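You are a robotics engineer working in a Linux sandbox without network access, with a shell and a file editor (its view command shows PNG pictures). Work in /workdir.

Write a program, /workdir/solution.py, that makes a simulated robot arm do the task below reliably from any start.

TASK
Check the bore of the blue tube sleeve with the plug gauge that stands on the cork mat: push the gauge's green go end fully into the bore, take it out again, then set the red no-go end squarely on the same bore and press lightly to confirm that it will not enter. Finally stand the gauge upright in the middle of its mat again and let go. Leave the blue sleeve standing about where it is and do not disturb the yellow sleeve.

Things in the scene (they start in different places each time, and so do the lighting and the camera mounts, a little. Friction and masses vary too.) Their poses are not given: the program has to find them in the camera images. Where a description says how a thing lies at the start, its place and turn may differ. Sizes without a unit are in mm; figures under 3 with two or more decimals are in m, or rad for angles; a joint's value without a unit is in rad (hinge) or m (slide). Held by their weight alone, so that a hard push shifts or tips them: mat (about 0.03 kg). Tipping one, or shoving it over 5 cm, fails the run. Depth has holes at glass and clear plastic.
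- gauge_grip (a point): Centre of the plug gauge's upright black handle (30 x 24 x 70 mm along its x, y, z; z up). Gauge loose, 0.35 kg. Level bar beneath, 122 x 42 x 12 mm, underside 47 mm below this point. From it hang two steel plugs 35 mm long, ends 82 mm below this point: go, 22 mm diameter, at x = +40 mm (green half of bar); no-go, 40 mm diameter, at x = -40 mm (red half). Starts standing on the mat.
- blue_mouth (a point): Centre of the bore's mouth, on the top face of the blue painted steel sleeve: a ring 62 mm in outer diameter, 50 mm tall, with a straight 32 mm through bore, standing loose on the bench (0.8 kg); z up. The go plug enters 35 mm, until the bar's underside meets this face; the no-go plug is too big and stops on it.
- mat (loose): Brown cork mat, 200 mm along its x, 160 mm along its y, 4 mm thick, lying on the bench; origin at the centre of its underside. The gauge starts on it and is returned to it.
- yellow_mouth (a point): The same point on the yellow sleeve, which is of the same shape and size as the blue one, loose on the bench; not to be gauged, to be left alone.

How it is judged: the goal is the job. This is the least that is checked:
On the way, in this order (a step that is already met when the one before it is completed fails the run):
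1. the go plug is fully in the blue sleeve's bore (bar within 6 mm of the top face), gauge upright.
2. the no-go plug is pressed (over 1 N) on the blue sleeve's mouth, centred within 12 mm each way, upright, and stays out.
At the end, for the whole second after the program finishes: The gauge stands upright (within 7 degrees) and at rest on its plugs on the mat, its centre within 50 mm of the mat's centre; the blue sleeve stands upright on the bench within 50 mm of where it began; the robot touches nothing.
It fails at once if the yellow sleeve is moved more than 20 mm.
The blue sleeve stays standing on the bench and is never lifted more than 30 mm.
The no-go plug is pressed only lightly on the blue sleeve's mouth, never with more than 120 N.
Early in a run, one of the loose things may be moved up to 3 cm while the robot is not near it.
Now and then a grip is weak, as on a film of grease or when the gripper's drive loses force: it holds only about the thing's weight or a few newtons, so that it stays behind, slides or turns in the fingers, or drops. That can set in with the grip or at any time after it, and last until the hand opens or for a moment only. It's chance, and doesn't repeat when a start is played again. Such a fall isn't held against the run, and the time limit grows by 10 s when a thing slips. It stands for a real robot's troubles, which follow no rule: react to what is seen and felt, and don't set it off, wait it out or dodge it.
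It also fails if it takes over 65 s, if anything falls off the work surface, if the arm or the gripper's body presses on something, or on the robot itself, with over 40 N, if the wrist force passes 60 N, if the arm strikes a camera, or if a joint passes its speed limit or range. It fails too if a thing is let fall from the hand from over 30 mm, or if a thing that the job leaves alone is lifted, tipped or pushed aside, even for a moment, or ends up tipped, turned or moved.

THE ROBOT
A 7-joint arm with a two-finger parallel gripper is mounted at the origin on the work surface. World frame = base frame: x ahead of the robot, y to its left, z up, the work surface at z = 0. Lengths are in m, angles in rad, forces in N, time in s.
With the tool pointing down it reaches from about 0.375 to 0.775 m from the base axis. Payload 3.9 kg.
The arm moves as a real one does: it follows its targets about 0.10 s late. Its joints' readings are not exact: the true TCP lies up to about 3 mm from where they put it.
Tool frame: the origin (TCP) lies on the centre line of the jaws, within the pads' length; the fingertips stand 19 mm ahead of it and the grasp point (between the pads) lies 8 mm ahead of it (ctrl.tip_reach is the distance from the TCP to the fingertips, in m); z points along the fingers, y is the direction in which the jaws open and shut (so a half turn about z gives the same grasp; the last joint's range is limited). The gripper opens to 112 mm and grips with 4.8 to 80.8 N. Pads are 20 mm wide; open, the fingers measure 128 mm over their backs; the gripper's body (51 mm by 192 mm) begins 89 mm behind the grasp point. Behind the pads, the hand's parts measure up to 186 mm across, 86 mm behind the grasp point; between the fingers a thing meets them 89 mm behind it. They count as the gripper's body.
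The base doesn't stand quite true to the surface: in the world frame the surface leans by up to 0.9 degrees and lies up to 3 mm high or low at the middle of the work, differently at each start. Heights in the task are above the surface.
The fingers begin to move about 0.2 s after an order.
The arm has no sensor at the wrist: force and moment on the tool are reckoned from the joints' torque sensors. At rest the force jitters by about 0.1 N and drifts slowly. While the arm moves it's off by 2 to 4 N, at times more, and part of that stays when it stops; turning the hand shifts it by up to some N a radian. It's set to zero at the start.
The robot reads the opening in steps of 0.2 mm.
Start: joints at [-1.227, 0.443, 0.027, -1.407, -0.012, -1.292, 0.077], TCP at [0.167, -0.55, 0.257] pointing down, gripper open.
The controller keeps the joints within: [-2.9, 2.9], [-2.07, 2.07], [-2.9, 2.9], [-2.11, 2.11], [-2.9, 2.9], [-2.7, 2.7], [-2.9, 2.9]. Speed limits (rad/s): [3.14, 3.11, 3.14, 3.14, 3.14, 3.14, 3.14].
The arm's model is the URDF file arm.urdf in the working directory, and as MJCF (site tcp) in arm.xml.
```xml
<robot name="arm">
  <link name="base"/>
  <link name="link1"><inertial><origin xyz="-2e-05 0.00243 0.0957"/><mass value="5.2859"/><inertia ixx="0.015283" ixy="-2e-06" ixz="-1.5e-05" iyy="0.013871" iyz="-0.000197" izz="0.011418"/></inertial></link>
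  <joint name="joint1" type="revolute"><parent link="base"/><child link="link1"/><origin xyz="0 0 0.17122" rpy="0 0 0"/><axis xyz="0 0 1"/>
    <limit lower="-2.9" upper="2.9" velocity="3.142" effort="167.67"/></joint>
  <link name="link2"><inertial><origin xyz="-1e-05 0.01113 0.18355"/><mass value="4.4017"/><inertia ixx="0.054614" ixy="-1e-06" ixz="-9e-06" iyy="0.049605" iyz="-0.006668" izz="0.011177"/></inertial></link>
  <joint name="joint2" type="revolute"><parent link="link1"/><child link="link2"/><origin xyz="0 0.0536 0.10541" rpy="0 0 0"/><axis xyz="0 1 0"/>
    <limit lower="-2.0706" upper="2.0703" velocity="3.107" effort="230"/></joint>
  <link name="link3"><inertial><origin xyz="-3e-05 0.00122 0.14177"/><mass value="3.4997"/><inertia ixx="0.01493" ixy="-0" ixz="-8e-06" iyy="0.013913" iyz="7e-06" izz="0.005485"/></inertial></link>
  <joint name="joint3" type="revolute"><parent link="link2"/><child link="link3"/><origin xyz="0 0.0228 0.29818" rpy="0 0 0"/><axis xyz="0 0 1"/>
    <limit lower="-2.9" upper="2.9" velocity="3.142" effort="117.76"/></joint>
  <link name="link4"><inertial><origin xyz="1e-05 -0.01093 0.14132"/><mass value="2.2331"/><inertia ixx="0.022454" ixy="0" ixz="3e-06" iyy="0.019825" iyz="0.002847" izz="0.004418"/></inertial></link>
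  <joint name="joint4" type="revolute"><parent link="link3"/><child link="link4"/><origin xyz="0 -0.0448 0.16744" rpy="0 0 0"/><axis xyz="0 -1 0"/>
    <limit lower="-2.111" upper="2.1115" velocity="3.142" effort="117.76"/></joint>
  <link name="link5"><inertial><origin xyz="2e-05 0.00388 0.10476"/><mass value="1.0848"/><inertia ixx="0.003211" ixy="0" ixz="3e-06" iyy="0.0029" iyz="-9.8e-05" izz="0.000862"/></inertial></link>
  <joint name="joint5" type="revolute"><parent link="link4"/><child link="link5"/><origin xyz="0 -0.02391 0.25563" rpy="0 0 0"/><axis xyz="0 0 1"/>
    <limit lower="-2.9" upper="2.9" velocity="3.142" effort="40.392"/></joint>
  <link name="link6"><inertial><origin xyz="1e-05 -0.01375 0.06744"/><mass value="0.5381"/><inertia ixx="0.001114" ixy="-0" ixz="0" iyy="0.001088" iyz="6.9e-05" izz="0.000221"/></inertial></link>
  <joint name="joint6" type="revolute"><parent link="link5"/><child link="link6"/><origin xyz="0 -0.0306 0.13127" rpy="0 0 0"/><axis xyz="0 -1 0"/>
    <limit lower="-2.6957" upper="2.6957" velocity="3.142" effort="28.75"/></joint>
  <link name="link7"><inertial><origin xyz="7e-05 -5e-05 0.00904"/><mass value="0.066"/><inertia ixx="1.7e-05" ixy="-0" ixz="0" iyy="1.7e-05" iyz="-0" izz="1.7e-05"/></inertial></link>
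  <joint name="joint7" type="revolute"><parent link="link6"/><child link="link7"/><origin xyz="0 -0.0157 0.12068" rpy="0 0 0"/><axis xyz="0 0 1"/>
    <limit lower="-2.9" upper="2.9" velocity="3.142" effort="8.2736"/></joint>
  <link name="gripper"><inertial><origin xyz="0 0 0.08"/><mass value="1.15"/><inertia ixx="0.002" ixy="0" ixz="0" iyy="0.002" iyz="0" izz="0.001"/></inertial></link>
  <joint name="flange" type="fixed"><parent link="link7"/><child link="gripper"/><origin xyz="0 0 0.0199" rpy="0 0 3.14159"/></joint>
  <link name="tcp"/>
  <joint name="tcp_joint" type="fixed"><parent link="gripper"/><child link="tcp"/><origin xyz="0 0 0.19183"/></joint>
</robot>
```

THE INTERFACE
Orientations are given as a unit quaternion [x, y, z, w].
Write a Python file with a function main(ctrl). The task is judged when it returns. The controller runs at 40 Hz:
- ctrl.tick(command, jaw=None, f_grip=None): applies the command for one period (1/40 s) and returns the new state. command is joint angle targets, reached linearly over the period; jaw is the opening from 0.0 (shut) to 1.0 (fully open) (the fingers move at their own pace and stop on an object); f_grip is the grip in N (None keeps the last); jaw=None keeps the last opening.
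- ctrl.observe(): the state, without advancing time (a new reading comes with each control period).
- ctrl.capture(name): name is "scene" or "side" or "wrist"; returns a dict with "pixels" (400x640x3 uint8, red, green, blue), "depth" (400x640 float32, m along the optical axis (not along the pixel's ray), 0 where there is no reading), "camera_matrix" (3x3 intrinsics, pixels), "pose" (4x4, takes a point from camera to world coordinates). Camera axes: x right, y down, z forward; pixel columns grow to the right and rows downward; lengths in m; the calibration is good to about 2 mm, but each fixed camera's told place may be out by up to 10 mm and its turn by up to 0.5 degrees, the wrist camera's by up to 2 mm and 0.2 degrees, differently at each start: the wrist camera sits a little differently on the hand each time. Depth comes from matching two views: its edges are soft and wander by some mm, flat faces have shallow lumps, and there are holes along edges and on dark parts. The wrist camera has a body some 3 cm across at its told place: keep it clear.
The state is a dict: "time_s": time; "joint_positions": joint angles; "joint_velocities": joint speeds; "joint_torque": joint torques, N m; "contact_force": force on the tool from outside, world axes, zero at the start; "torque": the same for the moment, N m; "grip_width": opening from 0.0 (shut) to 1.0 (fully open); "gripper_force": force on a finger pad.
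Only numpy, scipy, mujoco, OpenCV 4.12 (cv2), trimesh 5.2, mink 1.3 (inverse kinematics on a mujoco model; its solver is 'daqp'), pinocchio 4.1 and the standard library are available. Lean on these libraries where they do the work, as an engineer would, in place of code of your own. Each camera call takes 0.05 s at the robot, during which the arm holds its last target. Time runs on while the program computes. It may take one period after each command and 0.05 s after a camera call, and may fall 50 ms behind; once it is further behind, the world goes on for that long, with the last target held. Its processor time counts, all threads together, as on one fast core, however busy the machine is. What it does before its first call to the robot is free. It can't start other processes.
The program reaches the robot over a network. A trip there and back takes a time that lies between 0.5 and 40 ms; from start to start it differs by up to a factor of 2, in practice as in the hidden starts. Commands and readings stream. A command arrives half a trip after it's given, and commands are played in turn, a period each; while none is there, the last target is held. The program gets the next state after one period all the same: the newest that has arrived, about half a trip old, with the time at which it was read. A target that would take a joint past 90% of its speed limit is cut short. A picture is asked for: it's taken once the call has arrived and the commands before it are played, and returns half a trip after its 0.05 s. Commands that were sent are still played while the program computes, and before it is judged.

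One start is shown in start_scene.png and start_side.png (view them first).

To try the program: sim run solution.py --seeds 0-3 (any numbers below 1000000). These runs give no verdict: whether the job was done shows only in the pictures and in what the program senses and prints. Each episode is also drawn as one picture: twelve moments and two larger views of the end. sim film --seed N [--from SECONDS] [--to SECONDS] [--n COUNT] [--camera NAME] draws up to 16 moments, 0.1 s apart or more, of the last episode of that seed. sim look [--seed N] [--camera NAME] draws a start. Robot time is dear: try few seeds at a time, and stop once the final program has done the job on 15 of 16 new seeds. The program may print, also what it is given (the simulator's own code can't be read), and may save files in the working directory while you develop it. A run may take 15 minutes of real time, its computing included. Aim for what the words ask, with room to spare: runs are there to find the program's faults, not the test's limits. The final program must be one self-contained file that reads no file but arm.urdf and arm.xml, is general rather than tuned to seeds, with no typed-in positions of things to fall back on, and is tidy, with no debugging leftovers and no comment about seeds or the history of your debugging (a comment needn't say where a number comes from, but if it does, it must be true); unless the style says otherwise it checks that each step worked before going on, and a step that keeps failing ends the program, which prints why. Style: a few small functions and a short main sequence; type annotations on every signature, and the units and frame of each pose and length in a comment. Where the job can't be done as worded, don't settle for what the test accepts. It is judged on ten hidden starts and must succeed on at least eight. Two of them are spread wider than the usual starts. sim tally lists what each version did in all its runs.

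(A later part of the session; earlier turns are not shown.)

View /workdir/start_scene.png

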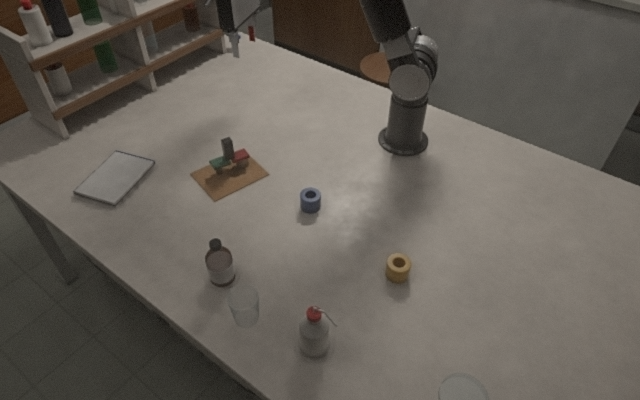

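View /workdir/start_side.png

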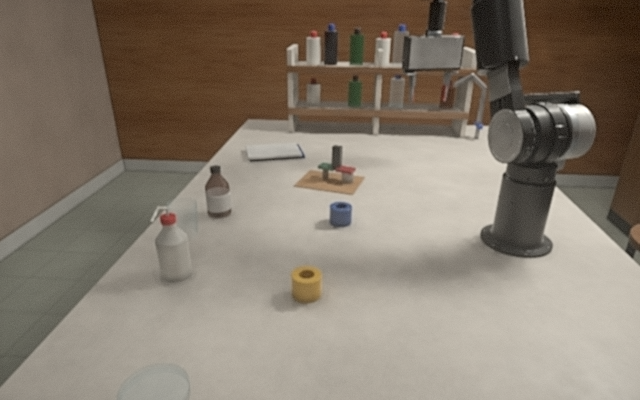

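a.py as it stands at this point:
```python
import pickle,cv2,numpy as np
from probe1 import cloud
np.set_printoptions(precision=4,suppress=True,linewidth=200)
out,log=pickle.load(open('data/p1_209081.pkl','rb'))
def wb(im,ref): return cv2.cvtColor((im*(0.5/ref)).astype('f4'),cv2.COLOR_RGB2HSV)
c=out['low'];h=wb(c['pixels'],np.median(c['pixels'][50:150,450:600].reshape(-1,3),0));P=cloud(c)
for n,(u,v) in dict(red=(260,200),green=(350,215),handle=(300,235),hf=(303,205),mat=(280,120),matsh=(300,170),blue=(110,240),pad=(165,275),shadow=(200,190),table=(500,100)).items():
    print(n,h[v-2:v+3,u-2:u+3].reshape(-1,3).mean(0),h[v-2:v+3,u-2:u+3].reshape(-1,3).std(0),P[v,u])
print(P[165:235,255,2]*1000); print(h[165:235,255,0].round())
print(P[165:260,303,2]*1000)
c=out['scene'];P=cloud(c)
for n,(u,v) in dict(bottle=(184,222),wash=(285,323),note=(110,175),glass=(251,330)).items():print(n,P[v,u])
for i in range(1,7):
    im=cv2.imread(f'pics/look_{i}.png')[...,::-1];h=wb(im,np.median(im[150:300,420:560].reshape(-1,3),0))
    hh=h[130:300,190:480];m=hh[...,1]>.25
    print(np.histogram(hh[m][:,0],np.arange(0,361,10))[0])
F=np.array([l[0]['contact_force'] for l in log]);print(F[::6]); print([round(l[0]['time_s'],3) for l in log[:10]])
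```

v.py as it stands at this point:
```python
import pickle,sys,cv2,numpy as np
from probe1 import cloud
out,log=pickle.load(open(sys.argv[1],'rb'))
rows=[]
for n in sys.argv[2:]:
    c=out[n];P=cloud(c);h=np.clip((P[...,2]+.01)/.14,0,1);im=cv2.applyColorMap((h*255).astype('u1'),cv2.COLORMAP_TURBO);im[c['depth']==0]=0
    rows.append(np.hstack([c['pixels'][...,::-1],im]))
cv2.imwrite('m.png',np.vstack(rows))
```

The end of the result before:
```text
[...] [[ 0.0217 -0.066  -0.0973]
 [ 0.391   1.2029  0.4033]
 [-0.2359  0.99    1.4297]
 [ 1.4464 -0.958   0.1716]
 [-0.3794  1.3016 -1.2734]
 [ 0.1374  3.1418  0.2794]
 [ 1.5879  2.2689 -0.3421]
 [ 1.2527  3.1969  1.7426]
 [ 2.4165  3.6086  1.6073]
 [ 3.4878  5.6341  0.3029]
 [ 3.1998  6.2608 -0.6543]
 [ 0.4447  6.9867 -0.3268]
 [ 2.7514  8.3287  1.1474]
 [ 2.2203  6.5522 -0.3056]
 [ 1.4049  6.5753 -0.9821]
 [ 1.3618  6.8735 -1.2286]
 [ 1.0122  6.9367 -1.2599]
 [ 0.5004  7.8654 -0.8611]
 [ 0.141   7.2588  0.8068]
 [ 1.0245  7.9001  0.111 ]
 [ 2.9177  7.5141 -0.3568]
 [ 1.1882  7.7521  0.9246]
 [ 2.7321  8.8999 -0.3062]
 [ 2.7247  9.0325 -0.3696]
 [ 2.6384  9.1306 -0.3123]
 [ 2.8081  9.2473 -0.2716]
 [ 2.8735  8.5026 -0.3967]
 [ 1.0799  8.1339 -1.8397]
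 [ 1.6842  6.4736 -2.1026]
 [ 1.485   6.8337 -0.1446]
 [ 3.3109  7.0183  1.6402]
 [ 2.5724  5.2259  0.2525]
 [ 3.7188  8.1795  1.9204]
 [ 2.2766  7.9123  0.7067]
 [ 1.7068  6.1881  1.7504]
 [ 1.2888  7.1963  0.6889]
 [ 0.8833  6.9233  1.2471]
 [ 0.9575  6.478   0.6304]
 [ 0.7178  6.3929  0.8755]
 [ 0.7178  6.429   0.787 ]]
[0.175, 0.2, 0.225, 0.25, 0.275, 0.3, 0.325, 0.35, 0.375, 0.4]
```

```bash
cd /workdir; cat > solution.py <<'E'
"""Check the blue sleeve's bore with the go / no-go plug gauge.

Units: m, rad, N, s. Points are in the world frame and poses are 4x4 matrices from a
body's frame to the world frame, unless a comment names another frame.
"""
from dataclasses import dataclass
from typing import Any, Callable, Optional

import cv2
import mink
import mujoco
import numpy as np
from scipy.optimize import least_squares
from scipy.spatial.transform import Rotation

Array = np.ndarray
PERIOD = 1 / 40  # s

# Gauge frame (m): origin at the handle's centre, x towards the go plug, z up.
GO_END = np.array([0.040, 0.0, -0.082])
NO_GO_END = np.array([-0.040, 0.0, -0.082])
FOOT = np.array([0.0, 0.0, -0.082])
PLUG_LENGTH = 0.035
HANDLE_WIDTH = 0.030
SLEEVE_HEIGHT = 0.050
MAT_HALF = np.array([0.100, 0.080])
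MAT_HEIGHT = 0.004
CARRY_HEIGHT = 0.060
GRIP = np.array([[0, 1, 0, 0], [1, 0, 0, 0], [0, 0, -1, -0.007], [0, 0, 0, 1.0]])
FULL_OPENING = 0.112
GRIP_FORCE = 60.0


class StepFailed(Exception):
    pass


def pose(position, yaw=0.0, up=(0, 0, 1)):
    result = np.eye(4)
    result[:3, :3] = (Rotation.from_rotvec(np.cross((0, 0, 1), up)) * Rotation.from_euler("z", yaw)).as_matrix()
    result[:3, 3] = position
    return result

def apply(frame, points):
    return points @ frame[:3, :3].T + frame[:3, 3]

def raised(frame, h):
    return pose((0, 0, h)) @ frame

def wrap(a):
    return (a + np.pi) % (2 * np.pi) - np.pi

def heading(v):
    return float(np.arctan2(v[1], v[0]))

def turn(a, b):
    return Rotation.from_matrix(b[:3, :3] @ a[:3, :3].T).as_rotvec()


class Arm:
    def __init__(self, ctrl):
        model = mujoco.MjModel.from_xml_path("arm.xml")
        self.config = mink.Configuration(model)
        elbow = mink.PostureTask(model, np.array([0, 0, 0.05, 0, 0, 0, 0]))
        elbow.set_target(np.zeros(7))
        self.tasks = [mink.FrameTask("tcp", "site", 1.0, 0.5), elbow]
        self.ctrl = ctrl
        self.state = ctrl.observe()
        self.joints = np.array(self.state["joint_positions"])
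        self.target = self.tcp()

    def tcp(self):
        self.config.update(self.state["joint_positions"])
        return self.config.get_transform_frame_to_world("tcp", "site").as_matrix()

    def opening(self):
        return self.state["grip_width"] * FULL_OPENING

    def step(self, target):
        self.config.update(self.joints)
        self.tasks[0].set_target(mink.SE3.from_matrix(target))
        for _ in range(2):
            self.config.integrate_inplace(mink.solve_ik(self.config, self.tasks, 1.0, "daqp", 1e-5), 1.0)
        self.joints, self.target = self.config.q.copy(), target
        self.state = self.ctrl.tick(self.joints)

    def rest(self, seconds):
        forces = []
        for _ in range(round(seconds / PERIOD)):
            self.step(self.target)
            forces.append(self.state["contact_force"])
        return np.mean(forces[-3:], axis=0)

    def move(self, goal, speed=0.3):
        start = self.target
        shift, spin = goal[:3, 3] - start[:3, 3], turn(start, goal)
        n = np.linalg.norm(shift)
        seconds = max(n / speed, 1.9 * np.sqrt(n), np.linalg.norm(spin) / 1.0, 0.25)
        for t in np.linspace(0, 1, int(seconds / PERIOD) + 2)[1:]:
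            s = t**3 * (10 - 15 * t + 6 * t * t)
            target = pose(start[:3, 3] + s * shift)
            target[:3, :3] = Rotation.from_rotvec(s * spin).as_matrix() @ start[:3, :3]
            self.step(target)

    def press(self, travel, speed, limit, zero):
        for _ in range(int(travel / speed / PERIOD)):
            self.step(raised(self.target, -speed * PERIOD))
            if self.state["contact_force"][2] - zero[2] > limit:
                return True
        return False

    def jaws(self, opening):
        self.state = self.ctrl.tick(self.joints, jaw=opening / FULL_OPENING, f_grip=GRIP_FORCE)
        self.rest(0.3)
        for _ in range(40):
            before = self.opening()
            self.rest(0.075)
            if abs(self.opening() - before) < 0.0005:
                break


@dataclass
class View:
    points: Array
    height: Array
    hue: Array
    chroma: Array
    valid: Array
    up: Array
    tcp: Array


def make_view(shot, tcp):
    rows, cols = np.indices(shot["depth"].shape, dtype=np.float32)
    rays = np.dstack([cols, rows, np.ones_like(rows)]) @ np.linalg.inv(shot["camera_matrix"]).T.astype(np.float32)
    points = apply(shot["pose"].astype(np.float32), rays * shot["depth"][..., None])
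    x, y, z = apply(np.linalg.inv(tcp).astype(np.float32), points).transpose(2, 0, 1)
    seen = shot["depth"] > 0
    hand = seen & (z < 0.022) & (abs(x) < 0.04) & (abs(y) < 0.11) & ((abs(y) > 0.0135) | (z < -0.06))
    radius = np.hypot(points[..., 0], points[..., 1])
    valid = seen & (cv2.dilate(hand.astype(np.uint8), np.ones((5, 5))) == 0) & (points[..., 0] > 0.1) & (radius > 0.22) & (radius < 0.95)
    low = valid & (abs(points[..., 2]) < 0.03)
    white = np.median(shot["pixels"][low][::20], axis=0)
    hsv = cv2.cvtColor(cv2.blur(shot["pixels"].astype(np.float32), (3, 3)) / white.astype(np.float32), cv2.COLOR_RGB2HSV)
    chroma = hsv[..., 1] * hsv[..., 2]
    bench = points[low & (chroma < 0.06)][::40].astype(float)
    a, b, c = least_squares(lambda p: bench[:, :2] @ p[:2] + p[2] - bench[:, 2], np.zeros(3), loss="cauchy", f_scale=0.002).x
    height = points[..., 2] - (a * points[..., 0] + b * points[..., 1] + c)
    return View(points, height, hsv[..., 0], chroma, valid, np.array([-a, -b, 1]) / np.linalg.norm([a, b, 1]), tcp)


def look(arm, camera="wrist"):
    if camera == "wrist":
        arm.rest(0.2)
    shot = arm.ctrl.capture(camera)
    return make_view(shot, arm.tcp())

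COLOURS = {"blue": (222, 25, 0.06, 0.015, 0.065), "green": (145, 35, 0.04, 0.012, 0.2), "red": (0, 13, 0.08, 0.012, 0.2), "cork": (28, 12, 0.12, -0.012, 0.014)}

def patch(view, name, near=None, radius=0.12):
    hue, spread, chroma, low, high = COLOURS[name]
    mask = view.valid & (abs((view.hue - hue + 180) % 360 - 180) < spread) & (view.chroma > chroma) & (view.height > low) & (view.height < high)
    if near is not None:
        mask &= np.hypot(view.points[..., 0] - near[0], view.points[..., 1] - near[1]) < radius
    count, labels, stats, _ = cv2.connectedComponentsWithStats(mask.astype(np.uint8))
    if count < 2 or stats[1:, cv2.CC_STAT_AREA].max() < 25:
        raise StepFailed(f"nothing {name} is in view")
    return view.points[labels == 1 + stats[1:, cv2.CC_STAT_AREA].argmax()].astype(float)

def box_distance(offset, half):
    excess = np.abs(offset) - half
    return np.linalg.norm(np.maximum(excess, 0), axis=-1) + np.minimum(excess.max(axis=-1), 0)

def gauge_distance(p):
    parts = [box_distance(p, (0.015, 0.012, 0.035)), box_distance(p - (0, 0, -0.041), (0.061, 0.021, 0.006))]
    for end, radius in ((GO_END, 0.011), (NO_GO_END, 0.020)):
        o = p - end
        parts.append(box_distance(np.c_[np.hypot(o[:, 0], o[:, 1]), o[:, 2] - PLUG_LENGTH / 2], (radius, PLUG_LENGTH / 2)))
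    return np.min(parts, axis=0)

def find_gauge(view):
    green = patch(view, "green").mean(axis=0)
    red = patch(view, "red", green).mean(axis=0)
    middle, x = (green + red) / 2, (green - red) / np.linalg.norm(green - red)
    cloud = view.points[view.valid & (view.height > 0.010) & ((view.chroma < 0.06) | (abs(view.hue - 222) > 25))].astype(float) - middle
    along = cloud @ x
    across = cloud - np.outer(along, x)
    reach = np.linalg.norm(across, axis=1)
    handle = across[(abs(along) < 0.02) & (reach > 0.035) & (reach < 0.085)]
    if len(handle) < 20:
        raise StepFailed("the gauge's handle is not in view")
    z = np.median(handle, axis=0); z -= x * (z @ x); z /= np.linalg.norm(z)
    guess = pose(middle + 0.035 * z)
    guess[:3, :3] = np.c_[x, np.cross(z, x), z]
    local = apply(np.linalg.inv(guess), cloud + middle)
    local = local[gauge_distance(local) < 0.02]
    local = local[:: len(local) // 1500 + 1]
    def change(p):
        r = pose(p[:3]); r[:3, :3] = Rotation.from_rotvec(p[3:] * 20).as_matrix(); return r
    fit = np.zeros(6)
    for scale in (0.004, 0.001):
        res = least_squares(lambda p: gauge_distance(apply(change(p), local)), fit, loss="cauchy", f_scale=scale, x_scale=0.01, ftol=1e-4, max_nfev=20)
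        fit = res.x
    inl = np.mean(abs(res.fun) < 0.002)
    print("  gauge inliers %.2f n=%d" % (inl, len(local)))
    return guess @ np.linalg.inv(change(fit))

def find_mouth(view, near):
    centre = patch(view, "blue", near).mean(axis=0)
    top = view.points[view.valid & (abs(view.height - SLEEVE_HEIGHT) < 0.004)].astype(float)
    top = top[np.linalg.norm(top[:, :2] - centre[:2], axis=1) < 0.055]
    fit = least_squares(lambda c: np.linalg.norm(top[:, :2] - c, axis=1) - 0.0235, centre[:2], loss="soft_l1", f_scale=0.008)
    print("  mouth n=%d rms %.4f" % (len(top), fit.fun.std()), fit.x)
    return np.r_[fit.x, np.median(top[:, 2])]

def find_mat(view):
    cork = patch(view, "cork")
    centre, size, _ = cv2.minAreaRect(cork[:, :2].astype(np.float32))
    print("  mat", centre, size)
    return np.r_[centre, np.median(cork[:, 2])]

def main(ctrl):
    np.set_printoptions(precision=4, suppress=True, linewidth=150)
    arm = Arm(ctrl)
    view = look(arm, "scene")
    mat, blue = find_mat(view), patch(view, "blue").mean(axis=0)
    az = heading(mat)
    DOWN = np.diag([1.0, -1, -1, 1])
    arm.move(pose(np.r_[mat[:2], 0.26], az) @ DOWN @ pose((-0.075, 0, 0)), 0.4)
    view = look(arm); up = view.up
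    mat = find_mat(view); g = find_gauge(view); print(g, up)
    grip = min((GRIP, pose((0, 0, 0), np.pi) @ GRIP), key=lambda k: np.linalg.norm(turn(arm.target, g @ k)))
    g = pose(g[:3, 3], heading(g[:, 0]), up)
    arm.move(raised(g @ grip, 0.075))
    g = find_gauge(look(arm)); print(g)
    g = pose(g[:3, 3], heading(g[:, 0]), up)
    arm.move(g @ grip, 0.1)
    def held():
        v = look(arm); h = np.linalg.inv(v.tcp) @ find_gauge(v); e = grip @ h
        print("t %.2f held" % arm.state["time_s"], e[:3, 3] * 1000, np.degrees(Rotation.from_matrix(e[:3, :3]).as_rotvec()), arm.opening(), arm.state["gripper_force"], arm.state["contact_force"])
        return v, h
    held()
    arm.jaws(0)
    held()
    arm.move(raised(arm.target, 0.056), 0.1)
    v, h = held()
    yaw = heading(g[:, 0])
    def at(p, end): return pose(p, yaw, up) @ pose(-end) @ np.linalg.inv(h)
    arm.move(at(np.r_[blue[:2], 0.064], GO_END) @ pose((-0.06, 0, 0)))
    v, h = held(); mouth = find_mouth(v, blue)
    arm.move(raised(at(mouth, GO_END), 0.010))
    v, h = held(); find_mouth(v, blue)
    z = arm.rest(0.1)
    print(arm.press(0.055, 0.015, 8, z), arm.rest(0.4) - z, apply(arm.tcp() @ h, GO_END) - mouth)
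    held()
    arm.move(raised(at(mouth, GO_END), 0.010), 0.1)
    arm.move(raised(at(mouth, NO_GO_END), 0.010))
    v, h = held()
    z = arm.rest(0.1)
    print(arm.press(0.02, 0.008, 6, z), arm.rest(0.4) - z, apply(arm.tcp() @ h, NO_GO_END) - mouth)
    arm.move(raised(at(mouth, NO_GO_END), 0.010))
    arm.move(raised(at(mat, FOOT), 0.056))
    v, h = held()
    arm.move(raised(at(mat, FOOT), 0.006), 0.1)
    z = arm.rest(0.3)
    print(arm.press(0.02, 0.008, 5, z), arm.rest(0.4) - z, apply(arm.tcp() @ h, FOOT) - mat)
    arm.jaws(0.08)
    arm.move(raised(arm.target, 0.1))
    print(find_gauge(look(arm)), mat)
E
cat > dev.py <<'E'
import pickle,time,numpy as np
G={'__name__':'sol'}
import sys,types
mod=types.ModuleType('sol');sys.modules['sol']=mod
exec(compile(open('solution.py').read(),'solution.py','exec'),mod.__dict__)
class W:
    def __init__(s,c): s.c=c;s.log=[];s.shots=[];s.tip_reach=c.tip_reach
    def observe(s): return s.c.observe()
    def tick(s,q,jaw=None,f_grip=None):
        st=s.c.tick(q,jaw=jaw,f_grip=f_grip);s.log.append((st,np.array(q),jaw));return st
    def capture(s,n):
        r=s.c.capture(n);s.shots.append((n,r,s.c.observe()));return r
def main(ctrl):
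    w=W(ctrl)
    try: mod.main(w)
    finally:
        f='data/r_%d.pkl'%int(time.time()*10%1e6);print(f);pickle.dump((w.shots,w.log),open(f,'wb'))
E
sim run dev.py --seeds 2,6 || sim run dev.py --seeds 2
```

```text
seed 2: ran (24.5 s, 0.98 s of it while the program computed)
  peaks (forces smoothed over 0.04 s; joint_speed as a share of its limit): {'wrist_N': 13.8, 'joint_speed': 0.56}
  printed:
      mat (0.5684285163879395, -0.2037973701953888) (0.17655320465564728, 0.20548313856124878)
      mat (0.5707798600196838, -0.21105435490608215) (0.16179561614990234, 0.20155522227287292)
      gauge inliers 0.83 n=1267
    [[-0.4196 -0.9077  0.0067  0.606 ]
     [ 0.9076 -0.4197 -0.0131 -0.2064]
     [ 0.0147  0.0006  0.9999  0.082 ]
     [ 0.      0.      0.      1.    ]] [ 0.0014 -0.0144  0.9999]
      gauge inliers 0.90 n=1443
    [[-0.4164 -0.9091  0.0083  0.6066]
     [ 0.9091 -0.4165 -0.0126 -0.2085]
     [ 0.0149  0.0024  0.9999  0.0824]
     [ 0.      0.      0.      1.    ]]
      gauge inliers 0.96 n=1453
    t 3.97 held [-0.2194  0.2315 -0.7325] [ 0.4695 -0.04   -0.6411] 0.1120399643175736 0.0 [-1.5687  1.8307  2.2853]
      gauge inliers 0.95 n=1473
    t 5.42 held [-0.6521 -0.3462  0.3848] [ 0.3454  0.0334 -0.1046] 0.029699482604817126 59.917845726013184 [-1.181   2.0426  2.2938]
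      gauge inliers 0.96 n=1422
    t 6.37 held [-0.0875 -0.244   0.4572] [ 0.3463  0.0607 -0.2034] 0.029699482604817126 59.91802096366882 [ 1.1752  0.4687 -4.0586]
      gauge inliers 0.97 n=1421
    t 8.35 held [ 0.3009 -0.2759  0.0619] [ 0.5602  0.0858 -0.1628] 0.029699482604817126 59.918723702430725 [-1.264   1.7496 -2.429 ]
      mouth n=3444 rms 0.0039 [0.5083 0.2953]
      gauge inliers 0.97 n=1425
    t 9.19 held [-1.5905 -0.2483  0.4032] [ 0.3373  0.0112 -0.3261] 0.029699482604817126 59.91837501525879 [-1.6721  1.4019 -3.3285]
      mouth n=1237 rms 0.0040 [0.5095 0.2956]
    True [-1.3204 -3.2571 16.4185] [ 0.0018 -0.0015 -0.0346]
      gauge inliers 0.97 n=1432
    t 13.21 held [-0.2265 -0.3929  0.4134] [ 0.6807 -0.0327 -0.3184] 0.029699482604817126 59.914655685424805 [-3.084  -1.608  13.5746]
      gauge inliers 0.97 n=1413
    t 14.61 held [-0.956  -0.1953 -0.0719] [ 0.3995  0.0318 -0.1735] 0.029699482604817126 59.91826593875885 [ 0.2738  2.0009 -2.6548]
    True [-2.4343  0.8832 10.7877] [ 0.0002  0.0004 -0.0003]
      gauge inliers 0.97 n=1437
    t 18.98 held [-1.3989 -0.427   0.2932] [ 0.2859  0.0431 -0.5257] 0.029699482604817126 59.918028116226196 [-0.9552  3.4747 -2.9103]
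    True [-1.8909  2.6616 10.14  ] [0.0003 0.0003 0.    ]
      gauge inliers 0.90 n=1474
    [[-0.4247 -0.9053  0.0119  0.5705]
     [ 0.9052 -0.4248 -0.0098 -0.2098]
     [ 0.014   0.0066  0.9999  0.0824]
     [ 0.      0.      0.      1.    ]] [ 0.5708 -0.2111  0.0001]
    data/r_210760.pkl
seed 6: ran (24.77 s, 0.87 s of it while the program computed)
  peaks (forces smoothed over 0.04 s; joint_speed as a share of its limit): {'wrist_N': 12.87, 'joint_speed': 0.43}
  printed:
      mat (0.5219188928604126, -0.23751161992549896) (0.1726144403219223, 0.20137755572795868)
      mat (0.510513186454773, -0.23093664646148682) (0.16149196028709412, 0.201874241232872)
      gauge inliers 0.80 n=1156
    [[-0.7569  0.6531  0.0222  0.5257]
     [-0.6535 -0.7568 -0.0174 -0.222 ]
     [ 0.0054 -0.0276  0.9996  0.0867]
     [ 0.      0.      0.      1.    ]] [ 0.0145 -0.01    0.9998]
      gauge inliers 0.92 n=1433
    [[-0.7611  0.6485  0.0156  0.5263]
     [-0.6487 -0.761  -0.0111 -0.2229]
     [ 0.0046 -0.0186  0.9998  0.0873]
     [ 0.      0.      0.      1.    ]]
      gauge inliers 0.95 n=1422
    t 3.70 held [ 2.0118  0.5493 -0.7592] [-0.4583 -0.1203  0.2865] 0.1120399643175736 0.0 [-1.5883 -0.5392  0.238 ]
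      gauge inliers 0.96 n=1491
    t 5.04 held [-0.6352  1.134   0.3279] [-0.1049 -0.0697 -0.0227] 0.029699482604817126 59.99887704849243 [-1.772  -0.8432  0.9183]
      gauge inliers 0.97 n=1449
    t 5.96 held [0.4993 1.1959 0.341 ] [-0.2349  0.0788  0.0804] 0.029699482604817126 59.99493598937988 [-2.9882  0.5595 -4.1082]
      gauge inliers 0.96 n=1430
    t 8.66 held [0.6997 1.1775 0.2468] [-0.2114  0.0883  0.0173] 0.029699482604817126 59.99507188796997 [-3.2941  1.2908 -2.6898]
      mouth n=3443 rms 0.0039 [0.3971 0.3904]
      gauge inliers 0.97 n=1392
    t 9.47 held [0.2706 1.3058 0.4208] [-0.2796 -0.1016  0.0903] 0.029699482604817126 59.99510586261749 [-2.546  -2.4093 -4.102 ]
      mouth n=1154 rms 0.0039 [0.3977 0.3896]
    True [-2.4937  0.4861 17.4595] [ 0.0004 -0.     -0.0347]
      gauge inliers 0.97 n=1462
    t 13.46 held [0.0335 1.2322 0.2929] [-0.1495 -0.2355  0.1978] 0.029699482604817126 60.0804340839386 [-4.686  -1.9852 13.3689]
      gauge inliers 0.97 n=1403
    t 14.83 held [0.0862 1.0599 0.2479] [-0.3235 -0.0482 -0.0476] 0.029699482604817126 59.99510586261749 [-2.3096 -0.5064 -1.7435]
    True [-0.579  -0.4241  9.5279] [ 0.0005  0.001  -0.0001]
      gauge inliers 0.96 n=1445
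    t 19.38 held [0.3567 1.0604 0.2625] [-0.2283  0.0552  0.1771] 0.029699482604817126 59.99491095542908 [-0.9579  2.2625 -2.4984]
    True [-0.9758  0.5235 12.3446] [ 0.0001 -0.0006  0.0007]
      gauge inliers 0.91 n=1441
    [[-0.7567  0.6535  0.0187  0.5118]
     [-0.6538 -0.7566 -0.0131 -0.2314]
     [ 0.0056 -0.0221  0.9997  0.0874]
     [ 0.      0.      0.      1.    ]] [ 0.5105 -0.2309  0.0047]
    data/r_210768.pkl
seed 2 drawn, picture: /workdir/pics/film_5_2.png
seed 6 drawn, picture: /workdir/pics/film_5_6.png
2 run
```

View /workdir/pics/film_5_6.png

```bash
cd /workdir; cat > v.py <<'E'
import pickle,sys,cv2,numpy as np
shots,log=pickle.load(open(sys.argv[1],'rb'))
idx=[int(a) for a in sys.argv[2:]] or range(len(shots))
ims=[]
for i in idx:
    im=np.ascontiguousarray(shots[i][1]['pixels'][...,::-1]);cv2.putText(im,'%d t=%.1f'%(i,shots[i][2]['time_s']),(5,20),0,.7,(0,255,255),2);ims.append(im)
while len(ims)%3: ims.append(ims[0]*0)
cv2.imwrite('m.png',np.vstack([np.hstack(ims[i:i+3]) for i in range(0,len(ims),3)]))
E
python v.py data/r_210768.pkl 1 2 3 5 6 7 8 9 10
python - <<'E'
import pickle,numpy as np
np.set_printoptions(precision=2,suppress=True,linewidth=200)
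shots,log=pickle.load(open('data/r_210768.pkl','rb'))
for s,q,j in log[::3]:
    if 4<s['time_s']<17.5: print('%.2f'%s['time_s'],s['contact_force'],s['torque'],'%.1f %.1f'%(s['grip_width']*112,s['gripper_force']))
E
```

View /workdir/m.png

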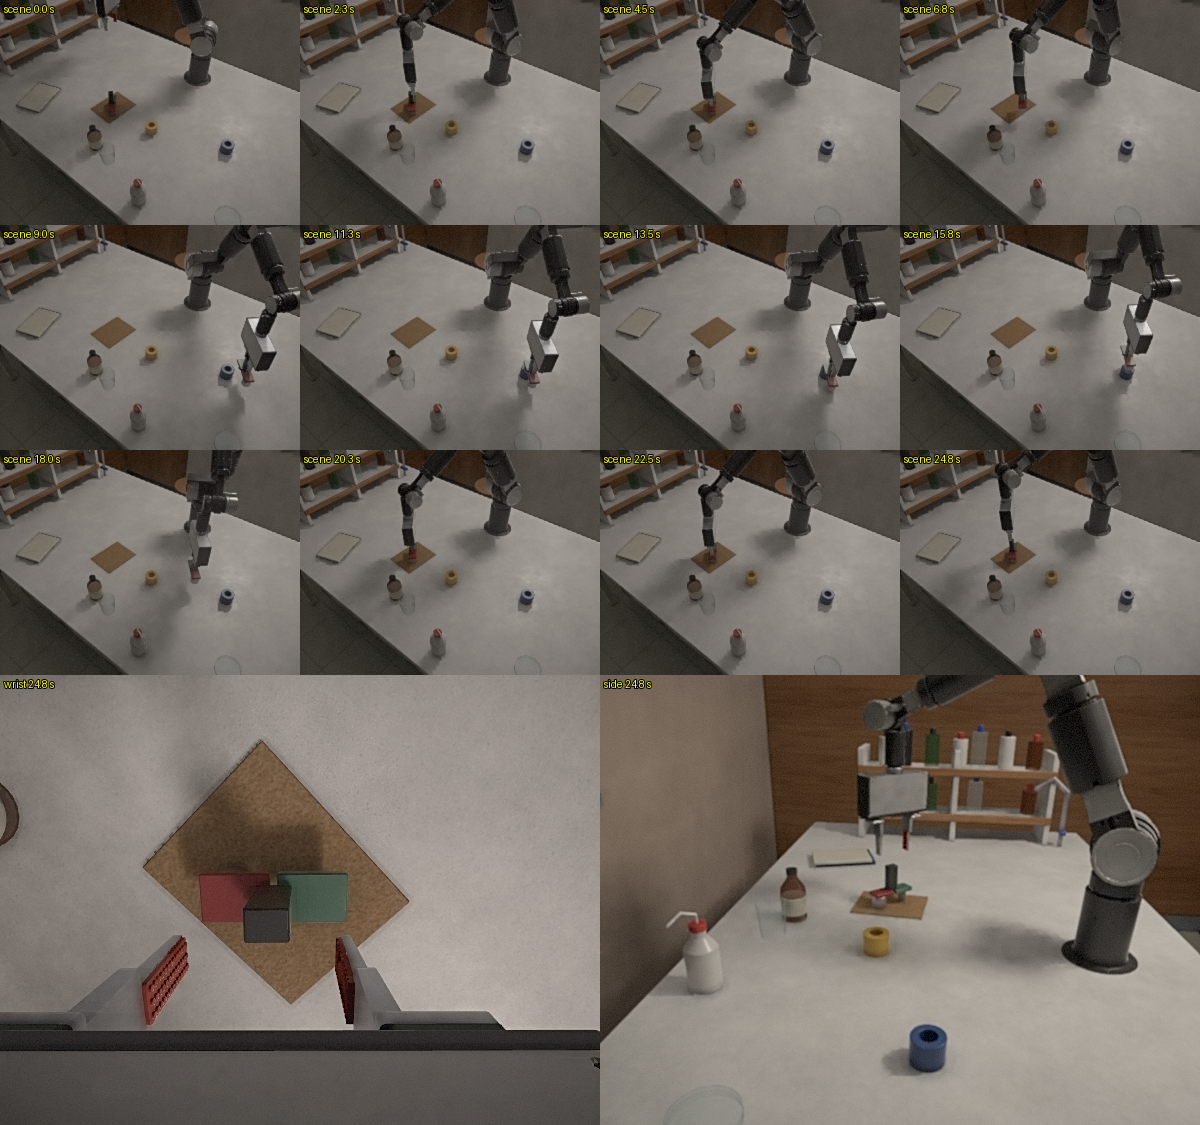

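```text
4.07 [-1.65 -0.56 -0.14] [-0.09  0.2   0.09] 112.0 0.0
4.14 [-1.61 -0.5  -0.19] [-0.1   0.2   0.11] 106.9 0.0
4.22 [-1.33 -0.63 -0.17] [-0.09  0.14  0.08] 98.5 0.0
4.29 [-1.5  -0.66 -0.21] [-0.09  0.2   0.1 ] 89.3 0.0
4.37 [-1.49 -0.65 -0.41] [-0.09  0.17  0.1 ] 80.0 0.0
4.44 [-1.6  -0.56 -0.27] [-0.09  0.17  0.1 ] 70.6 0.0
4.52 [-1.51 -0.7  -0.36] [-0.11  0.17  0.11] 61.2 0.0
4.59 [-1.44 -0.7  -0.22] [-0.11  0.16  0.11] 51.9 0.0
4.67 [-1.56 -0.77 -0.22] [-0.11  0.17  0.12] 42.5 0.0
4.74 [-1.58 -0.69 -0.12] [-0.11  0.17  0.12] 33.1 0.0
4.82 [-1.37 -0.81  1.41] [-0.15  0.19  0.12] 29.7 60.0
4.89 [-1.53 -0.89  1.06] [-0.21  0.25  0.11] 29.7 60.0
4.97 [-1.67 -0.87  1.13] [-0.25  0.26  0.12] 29.7 60.0
5.04 [-1.77 -0.84  0.92] [-0.24  0.25  0.12] 29.7 60.0
5.26 [-1.58 -0.99  1.  ] [-0.25  0.26  0.13] 29.7 60.0
5.33 [-1.95 -0.91  1.08] [-0.24  0.26  0.12] 29.7 60.0
5.41 [ 0.38 -0.77 -3.98] [-0.17 -0.15  0.01] 29.7 60.0
5.48 [-3.21 -0.3  -5.73] [-0.09  0.46  0.14] 29.7 60.0
5.56 [-3.12 -2.14 -4.79] [-0.33  0.26  0.35] 29.7 60.0
5.63 [-0.66 -0.55 -2.95] [-0.14  0.07  0.11] 29.7 60.0
5.71 [-1.7   0.87 -2.48] [ 0.09  0.22 -0.15] 29.7 60.0
5.78 [-4.32  1.   -2.46] [ 0.11  0.55 -0.2 ] 29.7 60.0
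5.86 [-3.06  0.29 -3.43] [-0.01  0.33 -0.07] 29.7 60.0
5.93 [-2.86  0.33 -3.79] [ 0.03  0.33 -0.09] 29.7 60.0
6.16 [-2.68  0.97 -3.78] [ 0.11  0.29 -0.19] 29.7 60.0
6.23 [-2.42  1.13 -3.83] [ 0.12  0.28 -0.22] 29.7 60.0
6.31 [-2.62  1.26 -4.16] [ 0.16  0.29 -0.26] 29.7 60.0
6.38 [-2.95  0.78 -3.93] [ 0.11  0.33 -0.24] 29.7 60.0
6.46 [-3.08 -1.85 -3.49] [-0.25  0.38  0.04] 29.7 60.0
6.53 [-4.92 -1.87 -4.59] [-0.27  0.49  0.1 ] 29.7 60.0
6.61 [-1.91 -1.09 -3.85] [-0.17  0.23  0.  ] 29.7 60.0
6.68 [-2.51 -1.22 -4.55] [-0.17  0.18  0.04] 29.7 60.0
6.76 [-1.95 -0.85 -4.46] [-0.13  0.12 -0.04] 29.7 60.0
6.83 [-2.04 -0.74 -4.81] [-0.12  0.09 -0.06] 29.7 60.0
6.91 [-3.17 -1.21 -3.47] [-0.17  0.46  0.01] 29.7 60.0
6.98 [-1.93 -1.4  -3.33] [-0.22  0.3   0.08] 29.7 60.0
7.06 [-4.26 -0.88 -3.11] [-0.14  0.7  -0.  ] 29.7 60.0
7.13 [-3.57 -2.32 -2.96] [-0.34  0.63  0.24] 29.7 60.0
7.21 [-3.2  -1.76 -2.12] [-0.26  0.69  0.21] 29.7 60.0
7.28 [-1.57 -0.96 -2.73] [-0.14  0.35  0.08] 29.7 60.0
7.36 [-1.35 -0.73 -1.38] [-0.16  0.45  0.19] 29.7 60.0
7.43 [-3.55  0.98 -2.98] [ 0.1   0.66 -0.22] 29.7 60.0
7.51 [-2.56 -0.37 -2.4 ] [-0.1   0.52  0.1 ] 29.7 60.0
7.58 [-2.89  0.74 -3.52] [ 0.09  0.4  -0.11] 29.7 60.0
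7.66 [-2.24  0.91 -1.65] [ 0.05  0.61 -0.03] 29.7 60.0
7.73 [-2.22  1.44 -3.21] [ 0.16  0.35 -0.12] 29.7 60.0
7.81 [-2.91  1.63 -3.16] [ 0.17  0.48 -0.15] 29.7 60.0
7.88 [-3.22  2.1  -2.26] [ 0.23  0.67 -0.2 ] 29.7 60.0
7.96 [-3.83  1.33 -1.78] [ 0.12  0.89 -0.06] 29.7 60.0
8.03 [-3.74  0.83 -3.49] [0.06 0.58 0.03] 29.7 60.0
8.11 [-3.31  0.35 -1.66] [-0.05  0.79  0.14] 29.7 60.0
8.18 [-3.16 -0.42 -3.3 ] [-0.13  0.48  0.25] 29.7 60.0
8.26 [-2.42  0.51 -4.23] [0.03 0.2  0.06] 29.7 60.0
8.33 [-3.61  1.56 -3.44] [ 0.19  0.48 -0.15] 29.7 60.0
8.41 [-3.21  1.42 -3.36] [ 0.13  0.48 -0.11] 29.7 60.0
8.48 [-3.28  0.99 -3.02] [ 0.09  0.55 -0.13] 29.7 60.0
8.56 [-3.01  1.03 -2.85] [ 0.1   0.59 -0.18] 29.7 60.0
8.63 [-3.15  1.12 -2.81] [ 0.14  0.6  -0.26] 29.7 60.0
8.88 [-3.42  1.27 -2.41] [ 0.12  0.68 -0.22] 29.7 60.0
8.95 [-3.28  1.48 -2.47] [ 0.14  0.66 -0.25] 29.7 60.0
9.03 [-3.85  4.82 -1.32] [ 0.63  0.69 -0.31] 29.7 60.0
9.10 [-4.15  2.24 -4.04] [ 0.26  0.52 -0.08] 29.7 60.0
9.18 [-4.71 -0.49 -4.49] [-0.09  0.59 -0.  ] 29.7 60.0
9.25 [-2.19 -2.64 -2.93] [-0.42  0.48  0.22] 29.7 60.0
9.32 [-1.62 -3.47 -3.77] [-0.48  0.2   0.26] 29.7 60.0
9.40 [-1.81 -3.13 -4.09] [-0.45  0.11  0.41] 29.7 60.0
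9.47 [-2.55 -2.41 -4.1 ] [-0.39  0.23  0.49] 29.7 60.0
9.71 [-1.99 -2.57 -3.96] [-0.42  0.2   0.47] 29.7 60.0
9.78 [-1.89 -2.81 -4.01] [-0.45  0.17  0.49] 29.7 60.0
9.86 [-1.87 -2.47 -4.  ] [-0.4   0.17  0.45] 29.7 60.0
9.93 [-2.39 -2.29 -3.98] [-0.36  0.23  0.39] 29.7 60.0
10.01 [-2.15 -1.68 -4.06] [-0.27  0.22  0.29] 29.7 60.0
10.08 [-2.23 -1.11 -3.44] [-0.2   0.33  0.17] 29.7 60.0
10.16 [-2.38 -1.27 -2.96] [-0.24  0.45  0.22] 29.7 60.0
10.23 [-2.22 -1.32 -2.68] [-0.25  0.42  0.23] 29.7 60.0
10.31 [-2.51 -1.29 -2.59] [-0.2   0.48  0.18] 29.7 60.0
10.38 [-3.17 -1.6  -2.81] [-0.28  0.58  0.26] 29.7 60.0
10.46 [-3.26 -0.97 -2.6 ] [-0.2   0.67  0.17] 29.7 60.0
10.53 [-3.   -0.83 -2.24] [-0.17  0.68  0.14] 29.7 60.0
10.61 [-3.47 -0.47 -1.83] [-0.11  0.82  0.06] 29.7 60.0
10.68 [-4.3  -0.37 -1.71] [-0.1   0.96  0.05] 29.7 60.0
10.76 [-4.92 -0.45 -1.41] [-0.1   1.08  0.03] 29.7 60.0
10.83 [-4.25 -0.5  -1.57] [-0.11  0.95  0.06] 29.7 60.0
10.91 [-4.92 -0.74 -1.75] [-0.14  1.    0.08] 29.7 60.0
10.98 [-5.11 -0.56 -2.13] [-0.13  0.95  0.08] 29.7 60.0
11.06 [-4.88 -0.59 -1.95] [-0.15  0.99  0.11] 29.7 60.0
11.13 [-4.84 -0.99 -2.1 ] [-0.18  0.92  0.13] 29.7 60.0
11.21 [-3.79 -0.91 -2.03] [-0.18  0.8   0.13] 29.7 60.0
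11.28 [-3.74 -0.77 -1.69] [-0.17  0.84  0.13] 29.7 60.0
11.36 [-3.89 -1.16 -1.52] [-0.21  0.94  0.19] 29.7 60.0
11.43 [-3.68 -0.87 -1.59] [-0.15  0.9   0.12] 29.7 60.0
11.51 [-3.8  -0.5  -1.59] [-0.12  0.88  0.1 ] 29.7 60.0
11.58 [-3.15 -0.91 -2.02] [-0.16  0.73  0.11] 29.7 60.0
11.66 [-3.1  -1.12 -1.99] [-0.21  0.74  0.17] 29.7 60.0
11.73 [-3.17 -0.36 -1.69] [-0.11  0.82  0.07] 29.7 60.0
11.81 [-3.27 -0.72 -1.29] [-0.16  0.83  0.13] 29.7 60.0
11.88 [-3.43 -0.67 -1.88] [-0.16  0.75  0.13] 29.7 60.0
11.96 [-3.34 -0.69 -2.27] [-0.13  0.74  0.09] 29.7 60.0
12.03 [-3.69  0.25 -1.9 ] [-0.02  0.8  -0.06] 29.7 60.0
12.11 [-4.06 -0.49 -2.07] [-0.12  0.85  0.09] 29.7 60.0
12.18 [-4.06 -0.72 -2.49] [-0.15  0.74  0.12] 29.7 60.0
12.26 [-3.97 -1.04 -2.29] [-0.18  0.79  0.16] 29.7 60.0
12.33 [-4.33 -1.25 -1.69] [-0.25  0.95  0.23] 29.7 60.0
12.41 [-4.42 -1.27 -1.12] [-0.23  1.06  0.2 ] 29.7 60.0
12.48 [-4.12 -1.33 -0.8 ] [-0.25  1.09  0.22] 29.7 60.0
12.56 [-3.16 -1.54 -0.66] [-0.29  0.99  0.26] 29.7 60.0
12.63 [-3.22 -1.93 -1.  ] [-0.33  0.9   0.33] 29.7 60.0
12.71 [-2.82 -2.11 -1.52] [-0.36  0.75  0.31] 29.7 60.0
12.78 [-2.61 -1.93 -1.98] [-0.33  0.65  0.33] 29.7 60.0
12.86 [-3.09 -1.15  8.87] [-0.5   1.15  0.23] 29.7 60.1
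12.93 [-4.71 -2.01 13.6 ] [-0.75  1.51  0.21] 29.7 60.1
13.01 [-4.74 -2.01 13.54] [-0.76  1.5   0.21] 29.7 60.1
13.08 [-4.59 -2.23 13.49] [-0.76  1.49  0.2 ] 29.7 60.1
13.16 [-4.78 -2.22 13.5 ] [-0.75  1.5   0.21] 29.7 60.1
13.23 [-4.65 -2.03 13.59] [-0.76  1.5   0.21] 29.7 60.1
13.31 [-4.64 -2.16 13.69] [-0.76  1.49  0.21] 29.7 60.1
13.38 [-4.59 -2.05 13.46] [-0.76  1.49  0.21] 29.7 60.1
13.46 [-4.69 -1.99 13.37] [-0.76  1.49  0.21] 29.7 60.1
13.68 [-4.63 -2.26 13.48] [-0.77  1.49  0.22] 29.7 60.1
13.76 [-4.72 -2.16 13.4 ] [-0.77  1.48  0.22] 29.7 60.1
13.83 [-1.14  0.24 -1.72] [-0.01  0.36  0.22] 29.7 60.0
13.91 [-2.82 -2.53 -6.67] [-0.37  0.27  0.24] 29.7 60.0
13.98 [-2.86 -0.33 -4.33] [-0.06  0.26 -0.01] 29.7 60.0
14.06 [-2.63  0.32 -2.69] [ 0.02  0.33 -0.09] 29.7 60.0
14.13 [-3.02  0.6  -2.47] [ 0.06  0.28 -0.11] 29.7 60.0
14.21 [-3.17  0.71 -4.26] [ 0.04  0.34 -0.16] 29.7 60.0
14.28 [-0.91  2.93 -3.24] [ 0.34  0.06 -0.21] 29.7 60.0
14.36 [ 0.4   2.8  -3.88] [ 0.37 -0.11 -0.32] 29.7 60.0
14.43 [-1.83  2.46 -3.06] [ 0.3   0.43 -0.37] 29.7 60.0
14.51 [-4.02  0.19 -3.5 ] [-0.02  0.6  -0.11] 29.7 60.0
14.58 [-5.23 -0.25 -2.19] [-0.05  0.98 -0.2 ] 29.7 60.0
14.66 [-4.62 -1.4  -1.6 ] [-0.21  0.95 -0.05] 29.7 60.0
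14.73 [-3.2  -0.72 -1.28] [-0.13  0.74  0.  ] 29.7 60.0
14.81 [-2.04 -0.46 -1.46] [-0.11  0.63  0.07] 29.7 60.0
15.03 [-2.19 -0.04 -1.69] [-0.05  0.68  0.02] 29.7 60.0
15.11 [-2.29  0.02 -1.6 ] [-0.08  0.67  0.  ] 29.7 60.0
15.18 [-2.22 -0.21 -1.48] [-0.09  0.69  0.01] 29.7 60.0
15.26 [-1.91 -0.15 -1.31] [-0.06  0.68  0.  ] 29.7 60.0
15.33 [-2.05 -0.43 -1.31] [-0.11  0.67  0.06] 29.7 60.0
15.41 [-1.57 -0.01 -1.17] [-0.06  0.63 -0.  ] 29.7 60.0
15.48 [-1.88 -0.03 -1.38] [-0.08  0.64  0.01] 29.7 60.0
15.56 [-1.9  -0.14 -1.09] [-0.07  0.69  0.  ] 29.7 60.0
15.63 [-1.83 -0.04 -0.94] [-0.03  0.7  -0.02] 29.7 60.0
15.71 [-1.65  0.84 -1.25] [ 0.07  0.63 -0.16] 29.7 60.0
15.78 [-1.53  1.51 -2.09] [ 0.17  0.53 -0.28] 29.7 60.0
15.86 [-0.84  1.09 -2.26] [ 0.11  0.34 -0.2 ] 29.7 60.0
15.93 [-1.27  0.91 -2.49] [ 0.09  0.37 -0.18] 29.7 60.0
16.01 [-0.91  0.53 -2.56] [ 0.05  0.28 -0.11] 29.7 60.0
16.08 [-1.5   0.61 -2.33] [ 0.05  0.41 -0.12] 29.7 60.0
16.16 [-1.94  0.72 -1.99] [ 0.04  0.56 -0.11] 29.7 60.0
16.23 [-1.77  0.38 -1.71] [ 0.    0.57 -0.09] 29.7 60.0
16.31 [-2.04  0.35 -2.01] [-0.01  0.53 -0.06] 29.7 60.0
16.38 [-2.11  0.23 -1.68] [-0.02  0.62 -0.05] 29.7 60.0
16.46 [-3.25 -1.12  7.23] [-0.19  0.86 -0.02] 29.7 60.0
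16.53 [-3.43 -1.35  7.36] [-0.22  0.87 -0.04] 29.7 60.0
16.61 [-2.53 -0.7   3.59] [-0.14  0.55 -0.07] 29.7 60.0
16.68 [-2.79 -0.6   8.  ] [-0.08  0.56 -0.08] 29.7 60.0
16.76 [-2.73 -0.81  8.13] [-0.09  0.56 -0.06] 29.7 60.0
16.83 [-2.79 -0.59  7.98] [-0.1   0.57 -0.05] 29.7 60.0
16.91 [-2.54 -0.62  7.84] [-0.09  0.55 -0.05] 29.7 60.0
16.98 [-2.55 -0.71  7.87] [-0.1   0.57 -0.06] 29.7 60.0
17.06 [-0.87  2.36  4.95] [ 0.64  0.16 -0.04] 29.7 60.0
17.13 [-1.59  0.68 -3.83] [ 0.05  0.25 -0.13] 29.7 60.0
17.21 [-2.47  0.52 -3.5 ] [ 0.04  0.29 -0.17] 29.7 60.0
17.28 [-2.96  1.19 -3.64] [ 0.16  0.33 -0.2 ] 29.7 60.0
17.36 [-2.81  1.18 -4.23] [ 0.14  0.27 -0.27] 29.7 60.0
17.43 [-2.43  3.53 -3.36] [ 0.46  0.31 -0.32] 29.7 60.0
```

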